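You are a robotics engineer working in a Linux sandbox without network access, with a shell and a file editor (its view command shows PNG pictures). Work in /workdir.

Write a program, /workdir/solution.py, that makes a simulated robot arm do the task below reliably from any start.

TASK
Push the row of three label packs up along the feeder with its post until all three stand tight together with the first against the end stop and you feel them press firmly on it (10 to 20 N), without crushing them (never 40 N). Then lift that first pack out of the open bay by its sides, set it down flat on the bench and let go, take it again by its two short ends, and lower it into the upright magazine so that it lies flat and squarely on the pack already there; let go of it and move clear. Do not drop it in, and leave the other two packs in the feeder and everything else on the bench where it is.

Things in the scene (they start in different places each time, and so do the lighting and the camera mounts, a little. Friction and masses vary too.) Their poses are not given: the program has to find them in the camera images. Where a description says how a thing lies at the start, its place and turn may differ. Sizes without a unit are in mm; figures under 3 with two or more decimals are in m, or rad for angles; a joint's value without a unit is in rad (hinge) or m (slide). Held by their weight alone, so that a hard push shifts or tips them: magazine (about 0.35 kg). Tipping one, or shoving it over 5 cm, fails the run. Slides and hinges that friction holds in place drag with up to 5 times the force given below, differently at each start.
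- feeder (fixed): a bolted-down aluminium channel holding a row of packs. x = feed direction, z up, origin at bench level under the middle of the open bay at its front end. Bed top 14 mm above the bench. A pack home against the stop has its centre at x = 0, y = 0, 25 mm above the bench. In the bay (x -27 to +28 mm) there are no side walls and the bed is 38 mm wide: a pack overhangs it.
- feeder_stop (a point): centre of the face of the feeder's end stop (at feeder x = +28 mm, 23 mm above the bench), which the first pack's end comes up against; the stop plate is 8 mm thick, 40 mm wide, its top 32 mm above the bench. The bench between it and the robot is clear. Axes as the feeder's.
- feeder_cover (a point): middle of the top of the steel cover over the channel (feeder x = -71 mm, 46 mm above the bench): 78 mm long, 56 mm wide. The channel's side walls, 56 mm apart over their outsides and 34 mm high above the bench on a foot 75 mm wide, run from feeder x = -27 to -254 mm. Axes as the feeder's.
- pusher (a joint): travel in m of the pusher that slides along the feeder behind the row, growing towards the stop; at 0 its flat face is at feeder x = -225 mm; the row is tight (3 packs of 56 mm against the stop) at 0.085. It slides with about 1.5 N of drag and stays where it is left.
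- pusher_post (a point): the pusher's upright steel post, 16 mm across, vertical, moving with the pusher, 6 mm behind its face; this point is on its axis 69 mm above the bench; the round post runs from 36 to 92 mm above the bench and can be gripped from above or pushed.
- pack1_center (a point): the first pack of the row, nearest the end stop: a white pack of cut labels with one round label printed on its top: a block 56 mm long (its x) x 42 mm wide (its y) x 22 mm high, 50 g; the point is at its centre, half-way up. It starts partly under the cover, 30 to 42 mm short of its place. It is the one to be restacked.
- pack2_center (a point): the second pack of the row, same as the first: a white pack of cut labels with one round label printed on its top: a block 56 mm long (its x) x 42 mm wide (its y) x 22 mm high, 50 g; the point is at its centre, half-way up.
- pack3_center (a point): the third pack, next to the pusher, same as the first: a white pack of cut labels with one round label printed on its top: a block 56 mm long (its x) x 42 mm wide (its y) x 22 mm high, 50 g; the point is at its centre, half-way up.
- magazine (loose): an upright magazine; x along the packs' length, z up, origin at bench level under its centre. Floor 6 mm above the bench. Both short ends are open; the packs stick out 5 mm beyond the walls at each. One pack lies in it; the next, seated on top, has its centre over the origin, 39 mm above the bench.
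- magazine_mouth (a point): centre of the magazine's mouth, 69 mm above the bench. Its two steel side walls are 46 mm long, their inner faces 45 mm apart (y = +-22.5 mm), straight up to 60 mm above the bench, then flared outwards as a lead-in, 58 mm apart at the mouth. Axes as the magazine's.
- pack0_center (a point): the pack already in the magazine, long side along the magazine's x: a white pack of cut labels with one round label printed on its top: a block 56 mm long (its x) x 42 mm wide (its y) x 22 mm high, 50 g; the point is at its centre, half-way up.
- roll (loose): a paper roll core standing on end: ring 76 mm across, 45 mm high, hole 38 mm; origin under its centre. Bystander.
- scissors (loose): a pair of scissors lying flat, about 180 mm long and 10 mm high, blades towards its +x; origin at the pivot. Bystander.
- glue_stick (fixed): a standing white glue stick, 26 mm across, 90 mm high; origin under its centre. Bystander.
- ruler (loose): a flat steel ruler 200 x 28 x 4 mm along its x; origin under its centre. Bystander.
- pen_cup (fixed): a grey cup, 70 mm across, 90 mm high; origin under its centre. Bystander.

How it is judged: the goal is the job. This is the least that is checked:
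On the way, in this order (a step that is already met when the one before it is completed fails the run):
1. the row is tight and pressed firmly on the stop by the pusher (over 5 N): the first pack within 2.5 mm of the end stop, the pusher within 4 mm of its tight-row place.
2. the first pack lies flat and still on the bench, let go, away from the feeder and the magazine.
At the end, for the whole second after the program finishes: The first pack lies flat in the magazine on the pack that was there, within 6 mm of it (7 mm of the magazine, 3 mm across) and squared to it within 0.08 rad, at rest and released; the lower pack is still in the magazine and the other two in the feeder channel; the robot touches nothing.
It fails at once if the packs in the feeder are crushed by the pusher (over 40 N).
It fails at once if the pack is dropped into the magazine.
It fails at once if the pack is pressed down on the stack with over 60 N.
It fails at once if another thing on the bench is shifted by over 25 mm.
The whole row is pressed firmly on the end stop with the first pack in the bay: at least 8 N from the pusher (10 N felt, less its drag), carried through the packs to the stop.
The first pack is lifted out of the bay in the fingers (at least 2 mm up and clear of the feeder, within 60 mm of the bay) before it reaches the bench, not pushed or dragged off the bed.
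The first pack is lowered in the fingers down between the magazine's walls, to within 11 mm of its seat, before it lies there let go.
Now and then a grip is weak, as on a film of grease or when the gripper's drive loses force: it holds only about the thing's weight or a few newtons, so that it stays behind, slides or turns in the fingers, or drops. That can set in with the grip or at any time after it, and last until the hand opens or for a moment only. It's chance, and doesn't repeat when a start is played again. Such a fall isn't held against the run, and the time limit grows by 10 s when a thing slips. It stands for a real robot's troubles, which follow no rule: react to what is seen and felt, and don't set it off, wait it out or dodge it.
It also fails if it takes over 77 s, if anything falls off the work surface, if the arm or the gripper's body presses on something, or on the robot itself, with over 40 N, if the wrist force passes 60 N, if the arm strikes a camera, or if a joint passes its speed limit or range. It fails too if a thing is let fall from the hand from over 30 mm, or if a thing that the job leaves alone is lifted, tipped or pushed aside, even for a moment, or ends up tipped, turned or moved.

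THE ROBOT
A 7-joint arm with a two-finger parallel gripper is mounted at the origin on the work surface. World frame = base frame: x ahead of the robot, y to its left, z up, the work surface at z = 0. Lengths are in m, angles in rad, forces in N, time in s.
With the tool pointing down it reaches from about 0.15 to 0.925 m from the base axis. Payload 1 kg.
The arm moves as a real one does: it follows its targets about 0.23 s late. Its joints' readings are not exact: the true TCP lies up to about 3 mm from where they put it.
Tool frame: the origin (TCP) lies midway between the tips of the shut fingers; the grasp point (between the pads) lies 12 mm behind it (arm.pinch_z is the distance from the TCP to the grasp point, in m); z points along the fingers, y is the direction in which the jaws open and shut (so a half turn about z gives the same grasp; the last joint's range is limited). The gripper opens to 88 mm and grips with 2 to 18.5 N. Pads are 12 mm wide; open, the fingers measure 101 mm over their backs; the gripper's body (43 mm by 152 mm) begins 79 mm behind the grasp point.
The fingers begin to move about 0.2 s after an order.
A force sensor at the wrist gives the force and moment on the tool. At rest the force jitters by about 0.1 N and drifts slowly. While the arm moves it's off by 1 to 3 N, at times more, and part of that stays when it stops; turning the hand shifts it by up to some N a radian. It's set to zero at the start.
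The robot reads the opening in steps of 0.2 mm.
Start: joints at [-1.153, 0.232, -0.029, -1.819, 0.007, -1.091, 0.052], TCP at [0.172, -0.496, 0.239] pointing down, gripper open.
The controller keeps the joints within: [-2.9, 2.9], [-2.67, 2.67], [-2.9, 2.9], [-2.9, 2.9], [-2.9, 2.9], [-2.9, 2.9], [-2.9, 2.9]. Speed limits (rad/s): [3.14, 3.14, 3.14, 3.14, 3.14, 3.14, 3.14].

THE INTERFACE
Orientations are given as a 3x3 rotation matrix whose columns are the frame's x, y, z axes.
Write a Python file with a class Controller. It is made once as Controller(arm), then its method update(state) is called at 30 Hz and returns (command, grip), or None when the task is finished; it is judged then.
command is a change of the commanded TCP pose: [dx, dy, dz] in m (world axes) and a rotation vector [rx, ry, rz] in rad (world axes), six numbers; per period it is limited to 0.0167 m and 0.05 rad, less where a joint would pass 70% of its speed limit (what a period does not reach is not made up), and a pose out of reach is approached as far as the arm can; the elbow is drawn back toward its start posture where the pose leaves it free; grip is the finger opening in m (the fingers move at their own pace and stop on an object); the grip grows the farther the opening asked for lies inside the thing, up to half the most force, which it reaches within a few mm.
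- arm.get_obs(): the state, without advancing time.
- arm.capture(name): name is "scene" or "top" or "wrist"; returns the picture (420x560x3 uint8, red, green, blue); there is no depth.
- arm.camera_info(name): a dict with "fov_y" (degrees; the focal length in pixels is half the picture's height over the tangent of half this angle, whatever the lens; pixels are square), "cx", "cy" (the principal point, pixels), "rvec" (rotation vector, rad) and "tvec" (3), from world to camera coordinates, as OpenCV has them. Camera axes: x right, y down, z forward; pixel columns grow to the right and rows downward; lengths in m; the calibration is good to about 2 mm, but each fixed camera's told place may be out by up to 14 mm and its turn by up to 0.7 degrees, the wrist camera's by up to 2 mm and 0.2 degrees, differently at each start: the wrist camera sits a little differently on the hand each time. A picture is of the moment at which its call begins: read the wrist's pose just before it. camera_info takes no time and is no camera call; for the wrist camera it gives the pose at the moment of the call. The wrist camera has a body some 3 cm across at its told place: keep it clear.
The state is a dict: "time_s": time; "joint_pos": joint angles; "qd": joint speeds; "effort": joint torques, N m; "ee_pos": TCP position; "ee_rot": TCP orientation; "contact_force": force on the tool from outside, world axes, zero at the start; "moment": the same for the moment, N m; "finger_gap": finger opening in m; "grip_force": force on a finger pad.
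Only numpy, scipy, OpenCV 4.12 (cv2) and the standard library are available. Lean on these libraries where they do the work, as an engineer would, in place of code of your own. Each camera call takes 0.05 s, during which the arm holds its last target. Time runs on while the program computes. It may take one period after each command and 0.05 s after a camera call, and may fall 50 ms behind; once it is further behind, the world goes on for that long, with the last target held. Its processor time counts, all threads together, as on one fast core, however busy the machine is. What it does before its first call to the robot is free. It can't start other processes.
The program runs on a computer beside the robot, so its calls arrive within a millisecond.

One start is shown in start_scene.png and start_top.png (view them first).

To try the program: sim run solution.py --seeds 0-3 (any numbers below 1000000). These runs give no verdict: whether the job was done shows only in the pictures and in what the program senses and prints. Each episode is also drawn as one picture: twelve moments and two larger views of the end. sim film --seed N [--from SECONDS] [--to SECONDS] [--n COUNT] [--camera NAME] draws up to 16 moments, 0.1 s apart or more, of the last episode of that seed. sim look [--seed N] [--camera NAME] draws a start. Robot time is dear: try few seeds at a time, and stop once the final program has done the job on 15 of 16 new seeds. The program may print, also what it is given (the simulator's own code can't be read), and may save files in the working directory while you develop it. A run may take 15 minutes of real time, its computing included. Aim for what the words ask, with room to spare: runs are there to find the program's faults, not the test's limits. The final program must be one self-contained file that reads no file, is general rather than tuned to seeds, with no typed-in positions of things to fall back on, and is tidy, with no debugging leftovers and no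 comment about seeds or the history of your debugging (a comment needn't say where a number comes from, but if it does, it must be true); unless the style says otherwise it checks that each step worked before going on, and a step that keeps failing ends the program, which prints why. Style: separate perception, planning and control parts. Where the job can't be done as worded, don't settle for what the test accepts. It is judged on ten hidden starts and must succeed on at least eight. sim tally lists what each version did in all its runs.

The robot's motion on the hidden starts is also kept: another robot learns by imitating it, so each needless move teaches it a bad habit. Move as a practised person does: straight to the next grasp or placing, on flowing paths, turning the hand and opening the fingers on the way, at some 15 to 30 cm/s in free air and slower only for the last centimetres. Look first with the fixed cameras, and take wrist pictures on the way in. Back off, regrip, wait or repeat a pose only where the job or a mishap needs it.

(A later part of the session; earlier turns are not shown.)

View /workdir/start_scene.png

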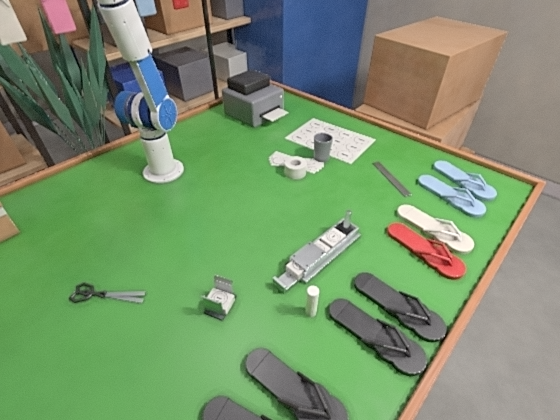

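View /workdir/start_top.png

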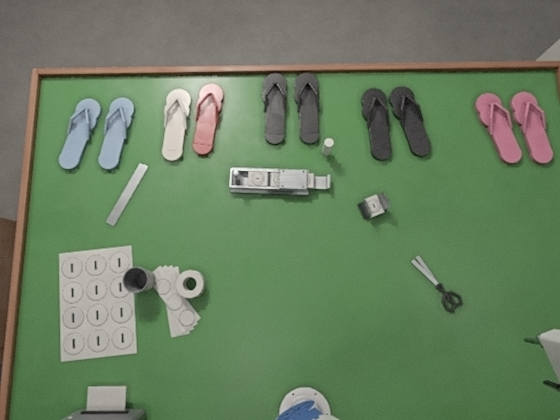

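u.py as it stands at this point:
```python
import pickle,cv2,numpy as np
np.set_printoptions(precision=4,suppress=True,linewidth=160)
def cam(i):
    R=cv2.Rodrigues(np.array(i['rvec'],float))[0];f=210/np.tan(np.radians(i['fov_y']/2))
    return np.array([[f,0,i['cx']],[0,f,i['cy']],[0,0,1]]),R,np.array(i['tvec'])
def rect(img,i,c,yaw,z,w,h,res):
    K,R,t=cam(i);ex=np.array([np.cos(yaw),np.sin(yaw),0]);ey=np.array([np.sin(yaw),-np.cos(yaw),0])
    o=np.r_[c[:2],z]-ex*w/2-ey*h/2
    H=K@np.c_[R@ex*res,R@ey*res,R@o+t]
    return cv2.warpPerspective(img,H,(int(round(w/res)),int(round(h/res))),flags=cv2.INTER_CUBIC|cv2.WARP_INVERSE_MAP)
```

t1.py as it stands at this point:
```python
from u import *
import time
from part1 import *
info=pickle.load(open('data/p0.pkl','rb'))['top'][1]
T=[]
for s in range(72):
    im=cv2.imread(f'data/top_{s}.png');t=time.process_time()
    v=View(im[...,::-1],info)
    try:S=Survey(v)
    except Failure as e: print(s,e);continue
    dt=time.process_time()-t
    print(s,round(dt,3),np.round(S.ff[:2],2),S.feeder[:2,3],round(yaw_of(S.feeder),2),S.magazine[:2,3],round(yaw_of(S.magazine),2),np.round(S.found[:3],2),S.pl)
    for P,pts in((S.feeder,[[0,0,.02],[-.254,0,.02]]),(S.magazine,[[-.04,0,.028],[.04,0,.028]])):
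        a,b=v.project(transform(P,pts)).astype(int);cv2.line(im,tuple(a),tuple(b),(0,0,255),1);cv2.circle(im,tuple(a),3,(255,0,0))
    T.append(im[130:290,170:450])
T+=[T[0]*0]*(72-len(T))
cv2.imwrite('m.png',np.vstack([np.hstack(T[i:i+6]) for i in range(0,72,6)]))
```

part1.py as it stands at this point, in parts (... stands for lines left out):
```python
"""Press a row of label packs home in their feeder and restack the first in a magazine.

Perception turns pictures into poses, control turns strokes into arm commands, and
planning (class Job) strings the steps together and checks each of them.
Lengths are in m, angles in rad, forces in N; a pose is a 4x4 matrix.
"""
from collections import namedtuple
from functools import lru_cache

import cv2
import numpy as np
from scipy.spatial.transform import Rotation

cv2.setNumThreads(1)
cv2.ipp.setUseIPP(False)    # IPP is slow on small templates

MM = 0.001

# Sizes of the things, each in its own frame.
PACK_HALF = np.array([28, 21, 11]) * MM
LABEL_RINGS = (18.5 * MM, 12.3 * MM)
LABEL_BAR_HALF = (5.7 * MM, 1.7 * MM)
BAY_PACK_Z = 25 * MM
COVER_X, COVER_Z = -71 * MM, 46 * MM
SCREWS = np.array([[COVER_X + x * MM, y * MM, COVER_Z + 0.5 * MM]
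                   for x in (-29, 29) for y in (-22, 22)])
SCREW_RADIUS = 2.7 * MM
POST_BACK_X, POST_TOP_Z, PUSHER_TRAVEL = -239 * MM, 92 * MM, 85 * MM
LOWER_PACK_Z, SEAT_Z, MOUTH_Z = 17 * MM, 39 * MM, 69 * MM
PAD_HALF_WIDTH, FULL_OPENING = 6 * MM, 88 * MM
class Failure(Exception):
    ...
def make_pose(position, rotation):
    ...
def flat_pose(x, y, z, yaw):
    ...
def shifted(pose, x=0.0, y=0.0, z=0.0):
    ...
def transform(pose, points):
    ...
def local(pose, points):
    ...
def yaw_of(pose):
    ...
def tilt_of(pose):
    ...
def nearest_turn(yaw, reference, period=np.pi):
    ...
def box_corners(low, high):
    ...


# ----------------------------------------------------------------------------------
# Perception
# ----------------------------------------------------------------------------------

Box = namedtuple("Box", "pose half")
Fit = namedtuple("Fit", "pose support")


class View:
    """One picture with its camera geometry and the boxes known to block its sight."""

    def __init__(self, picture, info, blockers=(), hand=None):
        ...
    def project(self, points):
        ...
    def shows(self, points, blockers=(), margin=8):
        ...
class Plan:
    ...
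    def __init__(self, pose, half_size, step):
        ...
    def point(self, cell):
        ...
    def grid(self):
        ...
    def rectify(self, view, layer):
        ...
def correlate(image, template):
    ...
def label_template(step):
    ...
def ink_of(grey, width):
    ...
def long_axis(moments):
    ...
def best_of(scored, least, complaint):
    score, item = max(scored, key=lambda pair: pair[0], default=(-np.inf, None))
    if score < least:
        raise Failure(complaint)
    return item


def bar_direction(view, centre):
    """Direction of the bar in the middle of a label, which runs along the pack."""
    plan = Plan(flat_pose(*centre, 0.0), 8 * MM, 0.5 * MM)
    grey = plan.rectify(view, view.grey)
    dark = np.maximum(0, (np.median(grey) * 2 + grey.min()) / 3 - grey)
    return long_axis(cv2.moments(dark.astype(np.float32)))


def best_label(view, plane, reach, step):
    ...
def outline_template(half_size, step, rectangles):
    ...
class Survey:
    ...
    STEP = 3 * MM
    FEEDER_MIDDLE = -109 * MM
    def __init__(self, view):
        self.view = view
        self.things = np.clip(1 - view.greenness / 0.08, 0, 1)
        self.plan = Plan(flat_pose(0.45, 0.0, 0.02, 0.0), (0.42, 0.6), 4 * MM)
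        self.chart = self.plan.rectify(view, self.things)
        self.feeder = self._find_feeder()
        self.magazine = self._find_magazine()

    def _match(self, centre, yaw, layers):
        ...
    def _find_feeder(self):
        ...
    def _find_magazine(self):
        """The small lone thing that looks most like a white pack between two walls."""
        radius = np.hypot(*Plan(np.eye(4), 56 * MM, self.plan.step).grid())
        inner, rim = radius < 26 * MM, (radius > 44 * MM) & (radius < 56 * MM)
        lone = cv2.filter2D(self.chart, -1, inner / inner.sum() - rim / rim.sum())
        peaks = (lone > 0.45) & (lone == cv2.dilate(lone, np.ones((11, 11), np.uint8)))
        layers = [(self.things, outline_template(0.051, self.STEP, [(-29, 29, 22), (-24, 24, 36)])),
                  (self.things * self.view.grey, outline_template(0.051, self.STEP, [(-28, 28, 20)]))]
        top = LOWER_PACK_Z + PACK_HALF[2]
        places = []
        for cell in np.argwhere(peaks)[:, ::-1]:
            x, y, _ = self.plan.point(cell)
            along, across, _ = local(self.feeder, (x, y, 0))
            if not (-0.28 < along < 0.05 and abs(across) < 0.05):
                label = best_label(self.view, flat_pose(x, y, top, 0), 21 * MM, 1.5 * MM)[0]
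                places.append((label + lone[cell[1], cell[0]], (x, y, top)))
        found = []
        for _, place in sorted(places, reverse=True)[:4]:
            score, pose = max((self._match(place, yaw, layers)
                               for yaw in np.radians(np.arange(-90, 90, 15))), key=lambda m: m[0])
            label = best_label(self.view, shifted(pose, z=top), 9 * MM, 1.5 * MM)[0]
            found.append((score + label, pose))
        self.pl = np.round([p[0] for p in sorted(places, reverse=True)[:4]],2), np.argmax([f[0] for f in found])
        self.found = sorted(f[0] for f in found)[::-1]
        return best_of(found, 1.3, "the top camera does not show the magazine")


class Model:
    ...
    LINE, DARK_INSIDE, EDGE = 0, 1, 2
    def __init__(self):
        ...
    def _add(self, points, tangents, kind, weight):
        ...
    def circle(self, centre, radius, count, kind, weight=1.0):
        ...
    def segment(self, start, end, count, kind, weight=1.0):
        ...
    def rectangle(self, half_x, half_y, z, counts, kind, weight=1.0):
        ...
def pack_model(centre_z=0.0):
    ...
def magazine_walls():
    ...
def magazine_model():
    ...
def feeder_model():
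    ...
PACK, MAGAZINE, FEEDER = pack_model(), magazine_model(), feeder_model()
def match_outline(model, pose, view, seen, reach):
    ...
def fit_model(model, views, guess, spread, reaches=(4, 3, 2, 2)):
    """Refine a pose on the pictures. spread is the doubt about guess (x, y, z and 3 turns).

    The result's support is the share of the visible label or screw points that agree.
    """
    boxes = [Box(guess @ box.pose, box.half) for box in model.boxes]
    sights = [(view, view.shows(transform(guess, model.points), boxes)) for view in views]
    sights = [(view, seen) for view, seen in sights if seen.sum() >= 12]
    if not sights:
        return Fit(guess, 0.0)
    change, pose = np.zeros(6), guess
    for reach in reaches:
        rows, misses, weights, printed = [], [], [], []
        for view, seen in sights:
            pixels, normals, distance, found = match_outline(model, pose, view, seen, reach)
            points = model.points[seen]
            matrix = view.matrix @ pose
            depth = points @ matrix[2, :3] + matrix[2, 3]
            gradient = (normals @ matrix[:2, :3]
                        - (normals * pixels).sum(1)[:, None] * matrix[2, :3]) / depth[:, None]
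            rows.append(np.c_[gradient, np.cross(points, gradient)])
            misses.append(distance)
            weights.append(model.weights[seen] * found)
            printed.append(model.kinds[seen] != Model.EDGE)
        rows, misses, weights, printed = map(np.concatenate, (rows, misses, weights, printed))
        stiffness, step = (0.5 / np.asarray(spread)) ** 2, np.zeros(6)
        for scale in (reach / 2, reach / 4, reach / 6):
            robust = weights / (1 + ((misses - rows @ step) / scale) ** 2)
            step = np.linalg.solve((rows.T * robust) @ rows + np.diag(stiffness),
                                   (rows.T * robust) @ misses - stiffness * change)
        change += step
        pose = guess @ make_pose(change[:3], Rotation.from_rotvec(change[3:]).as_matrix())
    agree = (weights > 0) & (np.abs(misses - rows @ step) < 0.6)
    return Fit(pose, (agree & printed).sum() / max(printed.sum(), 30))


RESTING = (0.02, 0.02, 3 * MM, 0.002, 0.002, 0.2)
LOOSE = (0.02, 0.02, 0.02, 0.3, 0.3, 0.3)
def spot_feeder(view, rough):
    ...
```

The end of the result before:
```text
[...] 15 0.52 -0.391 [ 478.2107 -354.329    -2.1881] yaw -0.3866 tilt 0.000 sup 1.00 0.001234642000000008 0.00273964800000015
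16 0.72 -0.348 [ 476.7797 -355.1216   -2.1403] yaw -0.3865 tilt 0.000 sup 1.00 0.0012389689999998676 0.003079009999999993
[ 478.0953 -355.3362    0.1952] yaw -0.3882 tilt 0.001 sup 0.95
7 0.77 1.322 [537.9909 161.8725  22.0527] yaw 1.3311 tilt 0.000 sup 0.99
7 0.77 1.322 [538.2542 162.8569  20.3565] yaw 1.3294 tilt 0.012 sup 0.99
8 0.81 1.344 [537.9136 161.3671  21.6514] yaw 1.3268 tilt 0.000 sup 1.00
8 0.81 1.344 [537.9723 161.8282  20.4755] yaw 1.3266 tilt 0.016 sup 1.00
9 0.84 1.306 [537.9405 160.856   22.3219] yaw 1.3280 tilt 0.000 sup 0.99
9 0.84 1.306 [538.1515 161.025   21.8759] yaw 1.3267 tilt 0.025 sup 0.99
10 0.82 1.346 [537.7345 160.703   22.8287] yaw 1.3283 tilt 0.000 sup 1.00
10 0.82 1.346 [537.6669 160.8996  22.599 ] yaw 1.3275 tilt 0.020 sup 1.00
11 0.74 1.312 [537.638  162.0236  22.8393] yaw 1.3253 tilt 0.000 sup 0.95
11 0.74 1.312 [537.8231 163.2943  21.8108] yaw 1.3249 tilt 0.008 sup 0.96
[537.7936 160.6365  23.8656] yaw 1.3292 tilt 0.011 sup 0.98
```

```bash
cd /workdir; cat > t4.py <<'E'
from u import *
from scipy.optimize import least_squares
from scipy.signal import lfilter
L,P=pickle.load(open('data/p1.pkl','rb'))
t=np.array([l[0]['time_s'] for l in L]);m=np.array([l[0]['ee_pos'] for l in L]);c=np.array([l[1] for l in L])
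F=np.array([l[0]['contact_force'] for l in L])
ts=np.r_[t[1:]-1/30,t[-1]]
T=np.arange(0,t[-1],.002);C=np.stack([c[np.clip(np.searchsorted(ts,T,'right')-1,0,None),k] for k in range(3)],1)
def sim(p):
    y=C-C[0]
    for tau in p[1:]:
        a=np.exp(-.002/abs(tau));y=lfilter([1-a],[1,-a],y,axis=0)
    return np.stack([np.interp(t-p[0],T,y[:,k]) for k in range(3)],1)+C[0]
for p0 in ([.1,.1],[.05,.1,.05]):
    r=least_squares(lambda p:((m-sim(p))-(m-sim(p)).mean(0))[t>3.5].ravel(),p0);e=m-sim(r.x);print(r.x,e.std(0)*1e3)
v=np.linalg.norm(np.gradient(m,t,axis=0),axis=1)
for k in range(90,400,4):print(round(t[k],2),round(v[k],3),np.round(e[k]*1e3,2),np.round(F[k],1),round(L[k][0]['finger_gap'],4))
E
python3 t4.py; python3 -c "
import cv2;cv2.imwrite('z.png',cv2.resize(cv2.imread('data/top_71.png')[100:330,200:500],None,fx=4,fy=4,interpolation=cv2.INTER_CUBIC))"
```

View /workdir/z.png

```text
[0.131  0.1029] [0.5431 0.5241 0.5157]
[0.1302 0.1028 0.0015] [0.543  0.5239 0.5157]
3.4 0.194 [-1.29  0.43  1.16] [ 0.6 -1.3  0.6] 0.0006
3.53 0.18 [-1.51  0.33  1.26] [ 2.2 -0.5 -1.4] 0.0006
3.72 0.113 [-1.92 -0.06  1.16] [ 1.1 -0.8 -0.1] 0.0006
3.85 0.09 [-0.95 -0.18  0.87] [ 2.1 -0.8  0.1] 0.0006
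3.98 0.06 [-0.46 -0.8   0.6 ] [ 1.  -0.4  0.4] 0.0006
4.12 0.023 [-0.25 -1.    0.4 ] [ 1.8 -1.  -0. ] 0.0006
4.25 0.007 [-0.11 -0.91  0.38] [ 1.6 -0.8  0.1] 0.0006
4.38 0.003 [-0.   -0.83  0.43] [ 1.4 -0.7 -0.3] 0.0006
4.52 0.001 [ 0.01 -0.77  0.42] [ 1.5 -0.7 -0.3] 0.0006
4.65 0.001 [-0.03 -0.7   0.39] [ 1.6 -0.7 -0.2] 0.0006
4.78 0.001 [-0.06 -0.67  0.38] [ 1.4 -0.8 -0.3] 0.0006
4.97 0.001 [ 0.07 -0.58  0.38] [ 1.5 -0.7 -0.1] 0.0006
5.1 0.015 [ 0.21 -0.42  0.17] [ 1.1 -0.7 -0.3] 0.0006
5.23 0.049 [ 1.07 -0.07  0.7 ] [ 1.7 -1.3  0.2] 0.0006
5.37 0.094 [1.23 0.03 0.73] [ 1.3 -0.7  0.3] 0.0006
5.5 0.114 [ 0.53 -0.1   0.17] [ 0.8 -1.3  0.2] 0.0006
5.63 0.118 [ 0.27 -0.25  0.11] [ 0.7 -0.2  0. ] 0.0006
5.77 0.105 [ 0.11 -0.39  0.25] [ 2.1 -1.2  0.2] 0.0006
5.9 0.076 [-0.   -0.54  0.47] [ 1.6 -1.7  0.6] 0.0006
6.03 0.034 [-0.01 -0.73  0.71] [ 1.6 -0.5 -0. ] 0.0006
6.17 0.011 [-0.02 -0.68  0.62] [ 1.3 -0.6  0.1] 0.0006
6.3 0.007 [-0.39 -0.87  0.28] [ 1.4 -0.8 -0. ] 0.0006
6.43 0.002 [-0.72 -0.99 -0.03] [ 1.5 -0.7 -0. ] 0.0006
6.57 0.003 [-0.28 -0.76  0.2 ] [ 1.4 -0.9 -0.1] 0.0006
6.7 0.001 [-0.06 -0.64  0.29] [ 1.7 -0.6  0.1] 0.0006
6.88 0.0 [ 0.05 -0.56  0.34] [ 1.5 -0.5  0. ] 0.0006
7.02 0.008 [ 0.1  -0.64  0.34] [ 1.4 -0.5  0. ] 0.0006
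7.15 0.056 [ 0.76  0.29 -0.11] [1.9 0.2 0.8] 0.0121
7.28 0.131 [ 0.04  0.23 -0.34] [ 1.7 -0.5 -0.4] 0.0361
7.42 0.184 [ 0.16 -0.63  0.09] [0.6 0.  0.5] 0.057
7.55 0.218 [ 0.48 -1.09  0.35] [ 2.5 -0.1 -0.3] 0.0599
7.68 0.241 [ 0.74 -1.03  0.43] [ 0.1 -0.6  0.3] 0.0599
7.82 0.249 [ 0.88 -0.99  0.49] [ 1.9  0.5 -0.4] 0.0599
7.95 0.241 [ 0.9  -0.94  0.53] [ 1.  -0.2  0.6] 0.0599
8.08 0.216 [ 0.83 -0.77  0.54] [1.5 0.  0.4] 0.0599
8.22 0.176 [ 0.64 -0.64  0.54] [ 0.7 -0.1  0.3] 0.0599
8.35 0.119 [ 0.36 -0.56  0.53] [ 0.7 -1.9  0.6] 0.0599
8.48 0.049 [ 0.3  -0.13  0.47] [ 1.3 -1.   0.4] 0.0599
8.62 0.013 [ 0.29 -0.01  0.41] [ 1.5 -1.1 -0.3] 0.0599
8.75 0.004 [0.24 0.03 0.37] [ 1.7 -0.5 -0. ] 0.0599
8.88 0.004 [ 0.19 -0.21  0.39] [ 1.5 -0.5 -0.2] 0.0599
9.02 0.004 [ 0.11 -0.63  0.42] [ 1.4 -0.6  0.1] 0.0599
9.15 0.003 [ 0.03 -1.    0.45] [ 1.5 -0.7  0. ] 0.0599
9.33 0.002 [-0.06 -1.12  0.48] [ 1.5 -0.6 -0. ] 0.0599
9.47 0.005 [ 0.08 -0.85  0.57] [ 1.5 -0.8  0.1] 0.0599
9.6 0.029 [ 0.85 -0.64  1.2 ] [ 2.1 -1.   0.9] 0.0599
9.73 0.059 [ 0.57 -0.52  0.69] [ 1.6 -0.8  0. ] 0.0599
9.87 0.074 [ 0.3  -0.49  0.29] [ 1.2 -0.7 -0. ] 0.0599
10.0 0.079 [ 0.16 -0.46  0.16] [ 1.4  0.1 -0.4] 0.0599
10.13 0.073 [ 0.08 -0.44  0.24] [ 2.  -0.3 -1. ] 0.0599
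10.27 0.057 [ 0.01 -0.41  0.41] [ 0.9 -0.9 -0.3] 0.0599
10.4 0.029 [-0.03 -0.39  0.6 ] [ 1.2 -0.3  0.1] 0.0599
10.53 0.009 [ 0.12 -0.41  0.6 ] [ 1.6 -0.6  0.1] 0.0599
10.67 0.003 [ 0.21 -0.74  0.62] [ 1.7 -0.7  0.3] 0.0599
10.8 0.002 [ 0.22 -0.62  0.57] [ 1.4 -0.7  0.1] 0.0599
10.93 0.001 [ 0.17 -0.57  0.49] [ 1.6 -0.7  0.1] 0.0599
11.07 0.0 [ 0.13 -0.53  0.43] [ 1.6 -0.5  0.1] 0.0599
11.2 0.001 [ 0.07 -0.53  0.37] [ 1.5 -0.6  0.1] 0.0599
11.43 0.001 [-0.   -0.55  0.33] [ 1.5 -0.6 -0.1] 0.0599
11.57 0.034 [-0.18  0.1  -0.23] [ 1.3 -0.2 -0. ] 0.0662
11.7 0.093 [-1.29 -0.14 -1.11] [ 1.1 -1.   0.3] 0.0745
11.83 0.145 [-0.56 -0.66 -0.37] [ 0.9 -1.  -0.2] 0.0749
11.97 0.182 [ 0.04 -0.99  0.11] [ 1.8 -0.9 -0.7] 0.0751
12.1 0.215 [ 0.17 -0.98  0.09] [ 1.6 -0.4 -0.8] 0.0751
12.23 0.239 [ 0.35 -0.77  0.03] [ 1.4 -0.3  0.5] 0.0751
12.37 0.254 [ 0.48 -0.61 -0.02] [ 1.5  0.3 -1.3] 0.0751
12.5 0.264 [ 0.61 -0.55  0.37] [ 0.9  0.9 -0.6] 0.0751
12.63 0.258 [ 0.84 -0.49  1.35] [0.7 0.1 0.8] 0.0751
12.77 0.244 [ 0.71 -0.41  1.41] [ 0.6 -0.7  0.3] 0.0751
12.9 0.223 [ 0.5  -0.46  1.42] [ 1.2 -0.7 -0.8] 0.0751
13.03 0.194 [ 0.17 -0.59  1.43] [ 1.8 -1.2  0.6] 0.0751
13.17 0.154 [-0.52 -1.18  1.22] [ 1.2 -0.9  0.7] 0.0751
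13.3 0.091 [-0.6  -1.05  0.66] [ 2.3 -0.9 -0.5] 0.0751
13.43 0.038 [-0.18 -0.25  0.26] [ 1.1 -0.4  0.5] 0.0751
13.57 0.01 [ 0.01 -0.03  0.22] [ 1.3 -0.4 -0.1] 0.0751
13.7 0.003 [ 0.17 -0.01  0.25] [ 1.6 -0.7 -0.1] 0.0751
13.83 0.002 [ 0.21 -0.11  0.14] [ 1.4 -0.7 -0.1] 0.0751
13.97 0.002 [ 0.26 -0.32  0.01] [ 1.3 -0.6  0.2] 0.0751
```

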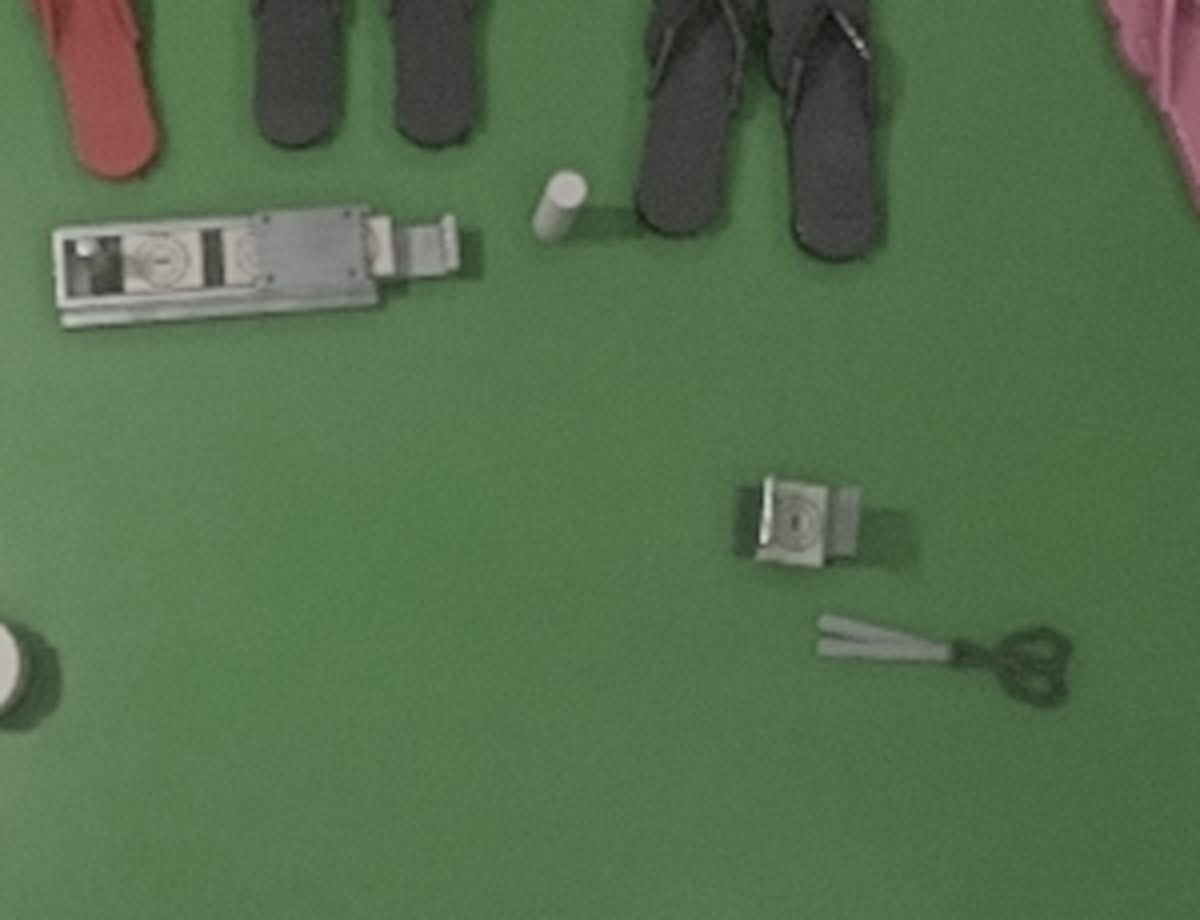

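```bash
cd /workdir; python3 - <<'E'
s=open('part1.py').read()
s=s.replace("sorted(places, reverse=True)[:4]:","sorted(places, reverse=True)[:8]:").replace("view.greenness / 0.08","view.greenness / 0.14")
s=s.replace("LABEL_RINGS = (18.5 * MM, 12.3 * MM)","LABEL_RINGS = (18.35 * MM, 12.2 * MM)")
open('part1.py','w').write(s)
E
sed -i 's/^    print(s,round(dt,3).*/    R.append((s,dt,S.ff[0],S.ff[0]-S.ff[1],S.found[0],S.found[0]-S.found[1],S.pl[1]))/; s/^T=\[\]/T=[];R=[]/' t1.py; cat >> t1.py <<'E'
R=np.array(R);print(R.min(0),R.max(0));print(R[np.argsort(R[:,5])[:6]]);print(R[np.argsort(R[:,3])[:3]])
E
python3 t1.py
cat > part2.py <<'E'


def spot_pack(view, rough, reach):
    """Search round a rough pose for a level pack's label; returns the pack's pose or None."""
    score, centre = best_label(view, shifted(rough, z=PACK_HALF[2]), reach, MM)
    if score < 0.4:
        return None
    yaw = nearest_turn(bar_direction(view, flat_pose(*centre, 0.0)), yaw_of(rough))
    return flat_pose(centre[0], centre[1], rough[2, 3], yaw)


def search_packs(view, heights):
    """Fits of the packs in a picture, however tilted, whose labels lie at such heights."""
    ink = ink_of(view.smooth, 11)
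    paper = cv2.blur(np.where(view.greenness < 0.06, 1.0, 0.0), (21, 21)) > 0.85
    marks = cv2.morphologyEx(((ink > 0.35) & paper).astype(np.uint8), cv2.MORPH_OPEN,
                             np.ones((2, 2), np.uint8))
    _, _, stats, middles = cv2.connectedComponentsWithStats(marks)
    lines = cv2.GaussianBlur(np.minimum(ink_of(view.smooth, 5), 0.15), (0, 0), 0.8)
    slopes = np.arange(-1.0, 1.01, 0.2)
    turns = Rotation.from_rotvec([(a, b, 0) for a in slopes for b in slopes
                                  if np.hypot(a, b) < 1.05]).as_matrix()
    ring = (PACK.points[PACK.kinds == Model.LINE][::2] * (1, 1, 0)) @ turns.transpose(0, 2, 1)
    guesses = []
    for pixel in middles[(stats[:, cv2.CC_STAT_AREA] >= 12) & (stats[:, cv2.CC_STAT_AREA] < 400)]:
        ray = np.linalg.solve(view.matrix[:, :3], np.r_[pixel - 0.5, 1])
        centres = view.eye + ray * ((heights - view.eye[2]) / ray[2])[:, None]
        samples = view.project(centres[:, None, None] + ring).reshape(-1, ring.shape[1], 2)
        scores = cv2.remap(lines, samples.astype(np.float32), None, cv2.INTER_LINEAR).mean(1)
        for index in np.argsort(-scores)[:3]:
            height, turn = divmod(index, len(turns))
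            guesses.append((scores[index], make_pose(centres[height], turns[turn])))
    fits = []
    for _, label in sorted(guesses, key=lambda guess: -guess[0])[:9]:
        guess = label @ flat_pose(0, 0, -PACK_HALF[2], bar_direction(view, label))
        fits.append(fit_model(PACK, [view], guess, LOOSE, (4, 4, 3, 2, 2)))
    return sorted((fit for fit in fits if fit.support > 0.7), key=lambda fit: -fit.quality)


def levelled(pose):
    return flat_pose(*pose[:3, 3], yaw_of(pose))


def fit_pack(view, guess):
    """Pose of a pack near a guess, or None. A slight tilt is taken for none."""
    fit = fit_model(PACK, [view], guess, LOOSE, (6, 4, 3, 2, 2))
    if fit.support < 0.75:
        return None
    if tilt_of(fit.pose) < 0.05:
        return fit_model(PACK, [view], levelled(fit.pose), RESTING, (2, 2)).pose
    return fit.pose


class Landmark:
    """A thing standing on the bench, whose pose is refined on its latest wrist pictures."""

    def __init__(self, model, rough, spot):
        self.model, self.pose, self.spot = model, rough, spot
        self.views = []

    def update(self, view):
        """Use a picture if the thing shows well in it; tells whether it did."""
        fit = fit_model(self.model, [view], self.pose, RESTING) if self.views else None
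        if fit is None or fit.support < 0.7:
            guess = self.spot(view, self.pose)
            if guess is None:
                return False
            fit = fit_model(self.model, [view], guess, RESTING)
            if fit.support < 0.7:
                return False
        if np.linalg.norm(fit.pose[:2, 3] - self.pose[:2, 3]) > 2.5 * MM:
            self.views = []
        self.views = self.views[-3:] + [view]
        self.pose = levelled(fit_model(self.model, self.views, levelled(fit.pose), RESTING,
                                       (3, 2, 2)).pose)
        return True


def spot_magazine(view, rough):
    pack = spot_pack(view, shifted(rough, z=LOWER_PACK_Z), 35 * MM)
    return None if pack is None else shifted(pack, z=-LOWER_PACK_Z)


def hand_pose(state):
    """The tool frame turned over, so that its z points up when the fingers point down."""
    return make_pose(state["ee_pos"], np.asarray(state["ee_rot"]) * (1, -1, -1))


def take_view(arm, camera):
    if camera != "wrist":
        return View(arm.capture(camera), arm.camera_info(camera))
    state, info = arm.get_obs(), arm.camera_info(camera)
    hand, finger_y = hand_pose(state), state["finger_gap"] / 2 + 5 * MM
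    blockers = [Box(shifted(hand, y=side * finger_y, z=40 * MM), np.array([7, 6, 41]) * MM)
                for side in (-1, 1)]
    blockers.append(Box(shifted(hand, z=115 * MM), np.array([18, 80, 45]) * MM))
    return View(arm.capture(camera), info, blockers, hand)


# ----------------------------------------------------------------------------------
# Control
# ----------------------------------------------------------------------------------

PERIOD = 1 / 30
XY, Z, YAW = [0, 1], [2], [3]
Stroke = namedtuple("Stroke", "start seconds change")


class Hand:
    """Drives the downward-pointing hand (x, y, z, yaw) with overlapping smooth strokes."""

    SPEED, TURN_RATE, RAMP = 0.28, 1.2, 0.5
    DELAY, SMOOTHING = 0.13, 0.10     # how the arm follows its target, in s

    def __init__(self, state):
        self.now = state["time_s"]
        self.sent_pose = hand_pose(state)
        self.base = np.r_[state["ee_pos"], yaw_of(self.sent_pose)]
        self.place, self.expected, self.offset = self.base.copy(), self.base.copy(), np.zeros(4)
        self.history = deque([(self.now, self.base.copy())], maxlen=12)
        self.strokes, self.forces = [], deque(maxlen=3)
        self.opening, self.touching = FULL_OPENING, False
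        self.sense(state)

    def sense(self, state):
        """Take in the readings, and learn the arm's standing error while it is slow and free."""
        elapsed, self.now = state["time_s"] - self.now, state["time_s"]
        self.pose, self.gap, self.grip = hand_pose(state), state["finger_gap"], state["grip_force"]
        self.place = np.r_[state["ee_pos"], nearest_turn(yaw_of(self.pose), self.place[3], 2 * np.pi)]
        self.forces.append(np.asarray(state["contact_force"]))
        times, targets = zip(*self.history)
        late = np.array([np.interp(self.now - self.DELAY, times, axis) for axis in np.transpose(targets)])
        behind = late - self.expected
        self.expected += behind * (1 - np.exp(-elapsed / self.SMOOTHING))
        if not self.touching and np.linalg.norm(behind * (1, 1, 1, 0.1)) < 4 * MM:
            self.offset += (self.place - self.expected - self.offset) * min(1, elapsed / 0.6)

    @property
    def force(self):
        return np.mean(self.forces, 0)

    @property
    def goal(self):
        return self.base + sum(stroke.change for stroke in self.strokes)

    def target(self):
        return self.base + sum(stroke.change * self._progress(self.now - stroke.start, stroke.seconds)
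                               for stroke in self.strokes)

    def _progress(self, time, seconds):
        """Share of a stroke done: half-cosine speed ramps round a steady middle."""
        ramp = min(self.RAMP, seconds / 2)

        def covered(t):
            rising = np.clip(t, 0, ramp)
            return (rising - ramp / np.pi * np.sin(np.pi * rising / ramp)) / 2 + max(0, t - ramp)

        time = min(time, seconds)
        return (covered(time) - covered(time - seconds + ramp)) / (seconds - ramp)

    def time_for(self, goal):
        """How long the level move and the turn to a goal should take."""
        change = goal - self.goal
        cruise = max(np.hypot(*change[XY]) / self.SPEED, abs(change[3]) / self.TURN_RATE)
        return cruise + self.RAMP

    def time_left(self, axes=XY + Z + YAW):
        return max([stroke.start + stroke.seconds - self.now for stroke in self.strokes
                    if stroke.change[axes].any()], default=-np.inf)

    def aim(self, axes, values, seconds, after=0.0):
        """Add a stroke that moves the goal of some axes to values."""
        change = np.zeros(4)
        change[axes] = values - self.goal[axes]
        self.strokes.append(Stroke(self.now + after, seconds, change))

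    def steer(self, goal):
        """Bend the level move under way towards a better goal."""
        change = (goal - self.goal) * (1, 1, 0, 0.1)
        seconds = max(0.25 + np.linalg.norm(change) / 0.06, self.time_left(XY + YAW))
        self.aim(XY + YAW, goal[XY + YAW], seconds)

    def nudge(self, change):
        self.base[:3] += change

    def halt(self, axes=()):
        """Drop all strokes; the given axes go back to where the hand is now."""
        self.base, self.strokes = self.target(), []
        self.base[list(axes)] = self.place[list(axes)]

    def command(self):
        """The step from the pose sent so far towards the present target."""
        wanted = flat_pose(*(self.target() - self.offset))
        shift = wanted[:3, 3] - self.sent_pose[:3, 3]
        turn = Rotation.from_matrix(wanted[:3, :3] @ self.sent_pose[:3, :3].T).as_rotvec()
        shift *= min(1, 0.0165 / (np.linalg.norm(shift) + 1e-12))
        turn *= min(1, 0.049 / (np.linalg.norm(turn) + 1e-12))
        self.sent_pose = make_pose(self.sent_pose[:3, 3] + shift,
                                   Rotation.from_rotvec(turn).as_matrix() @ self.sent_pose[:3, :3])
        yaw = nearest_turn(yaw_of(self.sent_pose), self.place[3], 2 * np.pi)
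        self.history.append((self.now + PERIOD / 2, np.r_[self.sent_pose[:3, 3], yaw]))
        return np.r_[shift, turn], self.opening


# ----------------------------------------------------------------------------------
# Planning
# ----------------------------------------------------------------------------------

SIDES, ENDS = 1, 0            # the pack's axis along which the jaws close
GRIP_DEPTH = 5 * MM           # fingertips below the pack's centre
PUSH_Z = 70 * MM
OVER_FEEDER_Z = COVER_Z + 6 * MM
OVER_MAGAZINE_Z = MOUTH_Z + 10 * MM


class Slip(Exception):
    """The pack is no longer held as it should be."""


def reachable_yaw(yaw, position, preferred):
    """The half turn of yaw nearest to preferred that the last joint can make there."""
    bearing = np.arctan2(position[1], position[0])
    options = nearest_turn(yaw, bearing) + np.array([-np.pi, 0, np.pi])
    return min(options[np.abs(options - bearing) < 2.45], key=lambda option: abs(option - preferred))


def pack_underside(pose):
    """Height of a pack's lowest corner."""
    return pose[2, 3] - np.abs(pose[2, :3]) @ PACK_HALF


def choose_spot(survey, feeder, magazine):
    """The free place on the bench that makes the way from bay to magazine short and clear."""
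    plan, error = survey.plan, feeder[:3, 3] - survey.feeder[:3, 3]
    x, y = plan.grid()
    cells = transform(plan.pose, np.stack([x, y, 0 * x], -1)) + error
    taken = cv2.morphologyEx((survey.chart > 0.6).astype(np.uint8), cv2.MORPH_OPEN,
                             np.ones((2, 2), np.uint8)) > 0
    along, across, _ = np.moveaxis(local(feeder, cells), -1, 0)
    from_feeder = np.hypot(along - np.clip(along, -0.254, 0.036), across)
    from_magazine = np.linalg.norm(cells[..., :2] - magazine[:2, 3], axis=-1)

    def room(obstacles):
        return cv2.distanceTransform((~obstacles).astype(np.uint8), cv2.DIST_L2, 5) * plan.step

    others = taken & (from_feeder > 60 * MM)
    allowed = ((from_feeder > 0.11) & (from_magazine > 0.125) & (from_feeder < 0.3)
               & (np.abs(np.linalg.norm(cells[..., :2], axis=-1) - 0.5) < 0.22))
    allowed[1::2], allowed[:, 1::2] = False, False
    places = cells[allowed][:, :2]
    cost = 20 * np.maximum(0, 85 * MM - room(taken)[allowed])
    for end, free in ((feeder[:2, 3], room(others | (from_magazine < 40 * MM))),
                      (magazine[:2, 3], room(others & (from_magazine > 60 * MM)))):
        way = places + np.linspace(0, 1, 8)[:, None, None] * (end - places)
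        columns, rows = np.moveaxis((way - plan.pose[:2, 3] - error[:2]) / plan.step + plan.mid, -1, 0)
        clear = free[rows.round().astype(int), columns.round().astype(int)]
        cost += np.linalg.norm(end - places, axis=1) + 2 * np.maximum(0, 60 * MM - clear).sum(0)
    cost += 0.5 * np.linalg.norm(places, axis=1)
    return places[np.argmin(cost)]


class Job:
    """The steps of the task, as generators that yield once per control period."""

    def __init__(self, arm, hand):
        self.arm, self.hand = arm, hand
        self.feeder = self.magazine = self.spot = None
        self.pack = None          # the first pack's pose on the bench or in the feeder
        self.held = None          # its pose in the hand
        self.gripped = None       # its pose in the hand when the fingers closed
        self.width = None         # its width between the fingers
        self.last_look = -np.inf

    # ---- waiting and looking ----

    def until(self, done, watch=None, every=0.3):
        """Keep moving until done(), passing wrist pictures to watch and minding the grip."""
        while not done():
            if self.held is not None and self.hand.gap < self.width - 4 * MM:
                raise Slip("the pack has left the fingers")
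            if watch and self.hand.now - self.last_look >= every:
                watch(self.look())
            yield

    def wait(self, seconds, watch=None):
        end = self.hand.now + seconds
        yield from self.until(lambda: self.hand.now >= end, watch)

    def finish(self, axes, lead=0.0, watch=None):
        """Wait until the strokes on some axes are within lead seconds of their end."""
        end = self.hand.now + self.hand.time_left(axes) - lead
        yield from self.until(lambda: self.hand.now >= end, watch)

    def look(self):
        self.last_look = self.hand.now
        return take_view(self.arm, "wrist")

    def is_over(self, goal, tolerance):
        miss = (goal - self.hand.place) * (1, 1, 0, 0.04)
        return np.linalg.norm(miss) < tolerance

    def settle_over(self, goal, tolerance, watch=None):
        """Wait until the hand is over goal(), which pictures may still be refining."""
        end = self.hand.now + max(0, self.hand.time_left()) + 3
        yield from self.until(lambda: self.is_over(goal(), tolerance) or self.hand.now > end, watch)
        if not self.is_over(goal(), tolerance):
            raise Failure("the hand does not get to where it is sent")

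    # ---- the whole task ----

    def run(self):
        survey = Survey(take_view(self.arm, "top"))
        self.feeder = Landmark(FEEDER, survey.feeder, spot_feeder)
        self.magazine = Landmark(MAGAZINE, survey.magazine, spot_magazine)
        yield from self.press_row_home()
        self.spot = choose_spot(survey, self.feeder.pose, self.magazine.pose)
        laid_down = False
        for _ in range(5):
            try:
                if not laid_down or not self.ends_are_free():
                    yield from self.take(self.way_to_take())
                    yield from self.lay_on_bench()
                    laid_down = True
                yield from self.take(ENDS)
                if (yield from self.stack()):
                    return
                yield from self.lay_on_bench()
            except Slip as slip:
                print(f"{self.hand.now:.1f} s: {slip}")
                yield from self.find_pack_again()
        raise Failure("the pack keeps slipping or jamming")

    # ---- pressing the row home ----

    def on_feeder(self, x, z):
        pose = shifted(self.feeder.pose, x=x, z=z)
        return np.r_[pose[:3, 3], reachable_yaw(yaw_of(pose), pose[:2, 3], self.hand.goal[3])]

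    def feeder_x(self):
        return local(self.feeder.pose, self.hand.place[:3])[0]

    def press_row_home(self):
        behind = POST_BACK_X - PAD_HALF_WIDTH - 9 * MM
        for _ in range(3):
            yield from self.go_behind_post(behind)
            felt = yield from self.push_post()
            if felt > 10 and (yield from self.leave_post()):
                return
            print(f"{self.hand.now:.1f} s: the row is not home after a push of {felt:.1f} N")
            self.hand.aim(Z, POST_TOP_Z + 25 * MM, 0.6)
            yield from self.finish(Z)
        raise Failure("the row does not come up against the end stop")

    def go_behind_post(self, x):
        """Fly to the back of the feeder, sizing up magazine and feeder on the way."""
        hand = self.hand

        def goal():
            return self.on_feeder(x, PUSH_Z)

        def watch(view):
            if not self.feeder.views and view.shows(self.magazine.pose[None, :3, 3], margin=50).all():
                self.magazine.update(view)
            if view.shows(transform(self.feeder.pose, SCREWS), margin=20).all():
                if self.feeder.update(view):
                    hand.steer(goal())

        seconds = hand.time_for(goal())
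        hand.opening = 0.0
        hand.aim(XY + YAW, goal()[XY + YAW], seconds)
        hand.aim(Z, POST_TOP_Z + 18 * MM, seconds)
        yield from self.finish(XY, 0.25, watch)
        if not self.feeder.views:
            raise Failure("the wrist camera does not find the feeder")
        hand.aim(Z, goal()[2], 0.65)
        yield from self.finish(Z, -0.15)

    def push_post(self):
        """Slide the pusher up with the shut fingers, then press by feel; returns the force."""
        hand, feed = self.hand, self.feeder.pose[:3, 0]
        tight = POST_BACK_X - PAD_HALF_WIDTH + PUSHER_TRAVEL
        idle, sliding = hand.force @ feed, []

        def push():
            return idle - hand.force @ feed

        hand.touching = True
        hand.aim(XY, self.on_feeder(tight - 3 * MM, PUSH_Z)[XY], 1.4)
        while hand.time_left(XY) > 0 and push() < 16:
            if tight - 45 * MM < self.feeder_x() < tight - 12 * MM:
                sliding.append(push())
            yield
        hand.halt()
        wanted = np.clip((np.median(sliding) if sliding else 0) + 12, 15.5, 18.5)
        end, firm = hand.now + 5, 0
        while firm < 6 and hand.now < end and self.feeder_x() < tight + 10 * MM:
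            hand.nudge(feed * np.clip((wanted - push()) * 0.5 * MM, -0.01, 0.006) * PERIOD)
            firm = firm + 1 if abs(wanted - push()) < 1.5 else 0
            yield
        felt, place = push(), self.feeder_x()
        self.note('push', wanted, felt, place - tight, sliding and np.median(sliding))
        hand.aim(XY, self.on_feeder(place - 3 * MM, PUSH_Z)[XY], 0.3)
        yield from self.finish(XY, 0.1)
        hand.touching = False
        return felt if abs(place - tight) < 7 * MM else 0.0

    def leave_post(self):
        """Open the fingers round the post, and see that the first pack is at the stop."""
        self.hand.opening = 2 * PACK_HALF[SIDES] + 20 * MM
        self.pack = None

        def watch(view):
            self.feeder.update(view)
            home = shifted(self.feeder.pose, z=BAY_PACK_Z)
            pack = fit_pack(view, home)
            if pack is not None and abs(local(home, pack[:3, 3])[0]) < 2.2 * MM:
                self.pack = pack

        end = self.hand.now + 1.5
        yield from self.until(lambda: self.hand.gap > 22 * MM or self.hand.now > end)
        if self.hand.gap <= 22 * MM:
            raise Failure("the fingers do not open")
        goal = self.on_feeder(0, PUSH_Z)
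        self.hand.aim(XY, goal[XY], self.hand.time_for(goal) + 0.1)
        yield from self.finish(XY, 0.3, watch)
        if self.pack is None:
            yield from self.wait(0.7, watch)
        return self.pack is not None

    # ---- taking the pack ----

    def stacking_yaw(self):
        return reachable_yaw(yaw_of(self.magazine.pose) + np.pi / 2, self.magazine.pose[:2, 3],
                             yaw_of(self.feeder.pose))

    def finger_room(self, axis):
        """How far the open fingers, astride the pack, stay from feeder and magazine."""
        fingers = np.zeros((2, 3))
        fingers[:, axis] = np.array([-1, 1]) * (PACK_HALF[axis] + 12 * MM)
        fingers = transform(self.pack, fingers)
        bodies = [Box(shifted(self.feeder.pose, x=x * MM), np.array(half) * MM)
                  for x, half in ((-140.5, (113.5, 37.5)), (4.5, (31.5, 20)))]
        bodies.append(Box(self.magazine.pose, np.array([24, 33]) * MM))
        return min(np.max(np.abs(local(body.pose, fingers)[:, :2]) - body.half, 1).min()
                   for body in bodies)

    def way_to_take(self):
        return SIDES if self.finger_room(SIDES) > min(9 * MM, self.finger_room(ENDS)) else ENDS

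    def ends_are_free(self):
        return self.finger_room(ENDS) > 9 * MM and tilt_of(self.pack) < 0.08

    def take(self, axis):
        """Close the fingers on the pack, across the given axis of it."""
        hand = self.hand
        preferred = self.stacking_yaw() if axis == ENDS else hand.goal[3]

        def goal():
            jaws = self.pack[:2, axis]
            yaw = reachable_yaw(np.arctan2(jaws[1], jaws[0]) + np.pi / 2, self.pack[:2, 3], preferred)
            return np.r_[self.pack[:2, 3], self.pack[2, 3] - GRIP_DEPTH, yaw]

        def watch(view):
            pack = fit_pack(view, self.pack)
            if pack is not None:
                self.pack = pack
                hand.steer(goal())

        self.width = 2 * PACK_HALF[axis]
        hand.opening = self.width + 20 * MM
        above = 2 * self.pack[2, 3] - pack_underside(self.pack) + 9 * MM
        if self.is_over(goal(), 6 * MM) or np.allclose(hand.goal[XY + YAW], goal()[XY + YAW], atol=0.01):
            hand.steer(goal())
        else:
            rise = hand.goal[2] < above
            if rise:
                hand.aim(Z, above, 0.45)
            hand.aim(XY + YAW, goal()[XY + YAW], hand.time_for(goal()), 0.2 * rise)
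        yield from self.until(lambda: np.linalg.norm((hand.goal - hand.target()) * (1, 1, 0, 0.04)) < 6 * MM, watch)
        idle = hand.force[2]
        hand.aim(Z, goal()[2], 0.45 + abs(hand.goal[2] - goal()[2]) / 0.15)
        yield from self.finish(Z, 0.3, watch)
        yield from self.until(lambda: hand.place[2] - hand.goal[2] < 5 * MM or hand.force[2] - idle > 8)
        if hand.force[2] - idle > 8:
            raise Slip("a finger has come down on something")
        hand.opening, hand.touching = self.width - 14 * MM, True
        end = hand.now + 1.0
        yield from self.until(lambda: hand.grip > 7 or hand.now > end)
        yield
        self.note('grip', hand.gap, hand.grip)
        if abs(hand.gap - self.width) > 3 * MM:
            raise Slip("the fingers have not closed on the pack")
        self.held = np.linalg.inv(hand.pose) @ self.pack
        self.held[1, 3] = 0.0
        self.gripped = self.held.copy()

    def track_held(self, view):
        """Measure how the pack sits in the fingers; tells whether it could be seen."""
        pack = fit_pack(view, view.hand @ self.held)
        if pack is None:
            near = [fit.pose for fit in search_packs(view, view.hand[2, 3] + np.arange(-12, 30, 4) * MM)
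                    if np.linalg.norm(local(view.hand, fit.pose[:3, 3])) < 30 * MM]
            pack = near[0] if near else None
        if pack is not None:
            self.held = np.linalg.inv(view.hand) @ pack
        self.note('held', pack is not None, self.held[:3, 3] * 1000, yaw_of(self.held), tilt_of(self.held), self.hand.grip)
        view.blockers.append(Box(view.hand @ self.held, PACK_HALF + 1.5 * MM))
        return pack is not None

    def carrying_goal(self, pose, preferred):
        """The hand's place and yaw that put the held pack at a level pose."""
        yaw = reachable_yaw(yaw_of(pose) - yaw_of(self.held), pose[:2, 3], preferred)
        return np.r_[pose[:3, 3] - transform(flat_pose(0, 0, 0, yaw), self.held[:3, 3]), yaw]

    def lift(self, clear, height):
        """Start raising the pack's underside to height; returns when it is nearly at clear."""
        hand, hang = self.hand, pack_underside(self.held)
        rise = height - hang - hand.goal[2]
        if rise > 0:
            hand.aim(Z, height - hang, 0.5 + rise / 0.2)
        hand.touching = False
        yield from self.until(lambda: hand.target()[2] + hang > clear - 6 * MM)

    def height_to_clear(self):
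        """The height of what stands close round the pack."""
        place = (self.hand.pose @ self.held)[:3, 3]
        if np.linalg.norm(place[:2] - self.magazine.pose[:2, 3]) < 0.1:
            return OVER_MAGAZINE_Z
        along, across, _ = local(self.feeder.pose, place)
        return OVER_FEEDER_Z if along < 0.09 and abs(across) < 0.085 else 12 * MM

    # ---- putting it down ----

    def lower(self, z, watch=None):
        """Lower the hand to about z, until the pack bears on something; returns the force."""
        hand = self.hand
        idle = deque([hand.force], maxlen=12)

        def pressed():
            idle.append(hand.force)
            return hand.force[2] - np.median(idle, 0)[2] > 3

        hand.aim(Z, z + 1.5 * MM, 0.6 + (hand.goal[2] - z) / 0.1)
        yield from self.until(lambda: hand.target()[2] < z + 12 * MM or pressed(), watch)
        hand.touching = True
        rest = np.median(idle, 0)
        while hand.force[2] - rest[2] < 2.5 and hand.target()[2] > z - 4 * MM:
            if hand.time_left(Z) < 0.2:
                hand.nudge((0, 0, -0.008 * PERIOD))
            yield from self.wait(PERIOD / 2)
        hand.halt(Z)
        self.note('lower', (hand.place[2] - z) * 1000, hand.force - rest)
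        return hand.force - rest

    def release(self, opening):
        hand = self.hand
        self.pack, self.held = hand.pose @ self.held, None
        hand.opening = opening
        end = hand.now + 1.0
        yield from self.until(lambda: hand.gap > self.width + 3 * MM or hand.now > end)
        hand.touching = False
        if hand.gap <= self.width + 3 * MM:
            raise Failure("the fingers do not open")

    def lay_on_bench(self):
        """Lift the pack clear and lay it on the free spot, turned as the magazine is."""
        hand = self.hand
        clear = self.height_to_clear()
        yield from self.lift(clear, clear)
        goal = self.carrying_goal(flat_pose(*self.spot, PACK_HALF[2], yaw_of(self.magazine.pose)), hand.goal[3])
        hand.aim(XY + YAW, goal[XY + YAW], hand.time_for(goal))
        yield from self.finish(XY, 0.75, self.track_held)
        bench = self.feeder.pose[2, 3]
        yield from self.lower(bench - pack_underside(self.held), self.track_held)
        yield from self.release(2 * PACK_HALF[ENDS] + 20 * MM)
        self.pack = flat_pose(*self.pack[:2, 3], bench + PACK_HALF[2], yaw_of(self.pack))

    def stack(self):
        """Lower the pack into the magazine and leave; False if it has to be taken afresh."""
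        hand, preferred = self.hand, self.stacking_yaw()

        def goal():
            return self.carrying_goal(shifted(self.magazine.pose, z=SEAT_Z), preferred)

        def watch(view):
            self.track_held(view)
            ok = self.magazine.update(view)
            self.note('mag', ok, self.magazine.pose[:3, 3] * 1000, yaw_of(self.magazine.pose))
            hand.steer(goal())

        yield from self.lift(self.height_to_clear(), OVER_MAGAZINE_Z)
        hand.aim(XY + YAW, goal()[XY + YAW], hand.time_for(goal()) + 0.25)
        yield from self.finish(XY, 0.0, watch)
        yield from self.settle_over(goal, 4 * MM, watch)
        force = yield from self.lower(goal()[2], self.track_held)
        self.note('seat', (hand.place - goal()) * 1000)
        yield from self.release(self.width + 16 * MM)
        hand.aim(Z, MOUTH_Z + 45 * MM, 0.9)
        yield from self.finish(Z, -0.2, lambda view: self.note('end', (lambda p: p is not None and local(self.magazine.pose, p[:3, 3]) * 1000)(fit_pack(view, self.pack))))
        return True

    def find_pack_again(self):
        raise Failure("lost")
        yield

    def note(self, *words):
        print(f"{self.hand.now:.2f}", *[np.round(w, 4) if not isinstance(w, (str, bool)) else w for w in words])


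class Controller:
    def __init__(self, arm):
        self.arm, self.hand, self.steps = arm, None, None

    def update(self, state):
        if self.hand is None:
            self.hand = Hand(state)
            self.steps = Job(self.arm, self.hand).run()
        self.hand.sense(state)
        try:
            next(self.steps)
        except StopIteration:
            return None
        except Failure as failure:
            print(f"Giving up: {failure}")
            return None
        self.hand.sense(self.arm.get_obs()) if self.arm.get_obs()["time_s"] > self.hand.now + 0.02 else None
        return self.hand.command()
E
python3 - <<'E'
s=open('part1.py').read()
s=s.replace("import namedtuple","import deque, namedtuple")
s=s.replace('''def bar_direction(view, centre):
    """Direction of the bar in the middle of a label, which runs along the pack."""
    plan = Plan(flat_pose(*centre, 0.0), 8 * MM, 0.5 * MM)''','''def bar_direction(view, label):
    """Direction, in a label's plane, of the bar in its middle, which runs along the pack."""
    plan = Plan(label, 8 * MM, 0.5 * MM)''')
s=s.replace('"pose support"','"pose support quality"').replace("Fit(guess, 0.0)","Fit(guess, 0.0, 0.0)").replace("max(printed.sum(), 30))","max(printed.sum(), 30), agree.mean())")
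s='\n'.join(l for l in s.split('\n') if not l.strip().startswith(('self.ff =','self.found =','self.pl =')))
open('solution.py','w').write(s+open('part2.py').read())
E
cat > mkdev.py <<'E'
import sys
extra=open(sys.argv[1]).read() if len(sys.argv)>1 else ''
open('dev.py','w').write(open('solution.py').read()+'''

import pickle, os, time as _time
np.set_printoptions(precision=4,suppress=True,linewidth=160)
class _Arm:
    def __init__(s,a): s.a=a; s.pics=[]
    def __getattr__(s,n): return getattr(s.a,n)
    def capture(s,n):
        o=s.a.get_obs();i=s.a.camera_info(n);p=s.a.capture(n);s.pics.append((n,p,i,o));return p
_C=Controller
class Controller(_C):
    def __init__(s,arm):
        super().__init__(_Arm(arm)); s.log=[]
    def inject(s,st,r): return r
    def update(s,st):
        try: r=super().update(st)
        except Exception:
            import traceback; print(traceback.format_exc()); r=None
        if r is None:
            key='%04d'%(int(abs(s.arm.pics[0][2]['cx'])*1e4)%10000); print('key',key)
            pickle.dump((s.log,s.arm.pics),open(f'/workdir/data/run_{key}.pkl','wb'))
        else:
            r=s.inject(st,r); s.log.append((st,s.hand.target(),r[1],s.hand.offset.copy()))
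        return r
'''+extra)
E
python3 mkdev.py; sim run dev.py --seeds 0
```

```text
[0.     0.0735 1.5147 0.2986 1.8273 0.1971 0.    ] [71.      0.1397  1.7142  0.6624  2.5147  0.9544  0.    ]
[[16.      0.0823  1.6418  0.4823  1.8273  0.1971  0.    ]
 [ 7.      0.085   1.5377  0.5167  2.1188  0.3156  0.    ]
 [53.      0.0802  1.5773  0.52    2.0385  0.3308  0.    ]
 [44.      0.0799  1.6218  0.4675  2.0272  0.3841  0.    ]
 [37.      0.0822  1.5952  0.4843  2.0235  0.3863  0.    ]
 [ 3.      0.0789  1.5604  0.4462  2.0709  0.432   0.    ]]
[[60.      0.0871  1.6204  0.2986  2.4195  0.7967  0.    ]
 [58.      0.0869  1.5794  0.3033  2.4619  0.8168  0.    ]
 [27.      0.076   1.5605  0.313   2.4252  0.659   0.    ]]
seed 0: ran (25.13 s)
  peaks (forces smoothed over 0.04 s; joint_speed as a share of its limit): {'wrist_N': 18.85, 'joint_speed': 0.46}
  printed:
    10.43 push 15.5 14.0912 0.0019 2.8974
    13.32 grip 0.0419 9.2515
    13.82 held True [ 1.0169 -0.0119  5.4575] -0.0093 0.0035 9.2474
    14.13 held True [ 1.1581 -0.0298  5.6649] 0.0277 0.0009 9.2494
    14.45 held True [ 1.1212 -0.014   5.6241] 0.0242 0.0026 9.2473
    14.77 held True [ 1.1131 -0.0019  5.7051] -0.0165 0.0029 9.2461
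    15.08 held True [1.0224 0.0074 5.5013] -0.046 0.0029 9.2456
    15.40 held True [1.0006 0.0403 5.4803] -0.045 0.0032 9.2468
    16.25 lower 0.8322 [-1.611   0.1701  4.4577]
    19.33 grip 0.0559 9.2501
    19.57 held True [ 0.116  -0.0833  5.4873] 1.5647 0.0016 9.2495
    19.57 mag False [ 477.5274 -354.3913   -0.1375] -0.3775
    19.88 held True [ 0.2041 -0.0309  5.651 ] 1.5437 0.004 9.2499
    19.88 mag False [ 477.5274 -354.3913   -0.1375] -0.3775
    20.20 held True [ 0.1927 -0.0551  5.6449] 1.5443 0.0014 9.2497
    20.20 mag True [ 477.9771 -354.5257   -0.9685] -0.3782
    20.52 held True [ 0.1191 -0.0666  5.5344] 1.5585 0.0027 9.2496
    20.52 mag True [ 478.0653 -354.8041   -1.314 ] -0.3735
    20.83 held True [ 0.0983 -0.1015  5.4774] 1.5588 0.0033 9.2498
    20.83 mag True [ 478.0982 -354.852    -1.3512] -0.3722
    21.15 held True [ 0.1276 -0.0711  5.5674] 1.5422 0.001 9.2494
    21.47 held True [ 0.202  -0.0579  5.6799] 1.5379 0.0019 9.2497
    21.78 held True [ 0.1858 -0.0557  5.6474] 1.5394 0.0011 9.2497
    22.47 lower 0.5808 [-0.8645  0.9576  4.3016]
    22.47 seat [ -0.1842  -0.3901   0.7509 -19.6584]
    22.73 end [ 0.7087 -0.6527 39.69  ]
    23.05 end [ 0.6713 -0.2722 39.2028]
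    23.37 end [ 0.7641 -0.5491 39.3927]
    23.68 end [ 0.8469 -0.45   39.1222]
    key 9536
seed 0 drawn, picture: /workdir/pics/film_3_0.png
1 run
```

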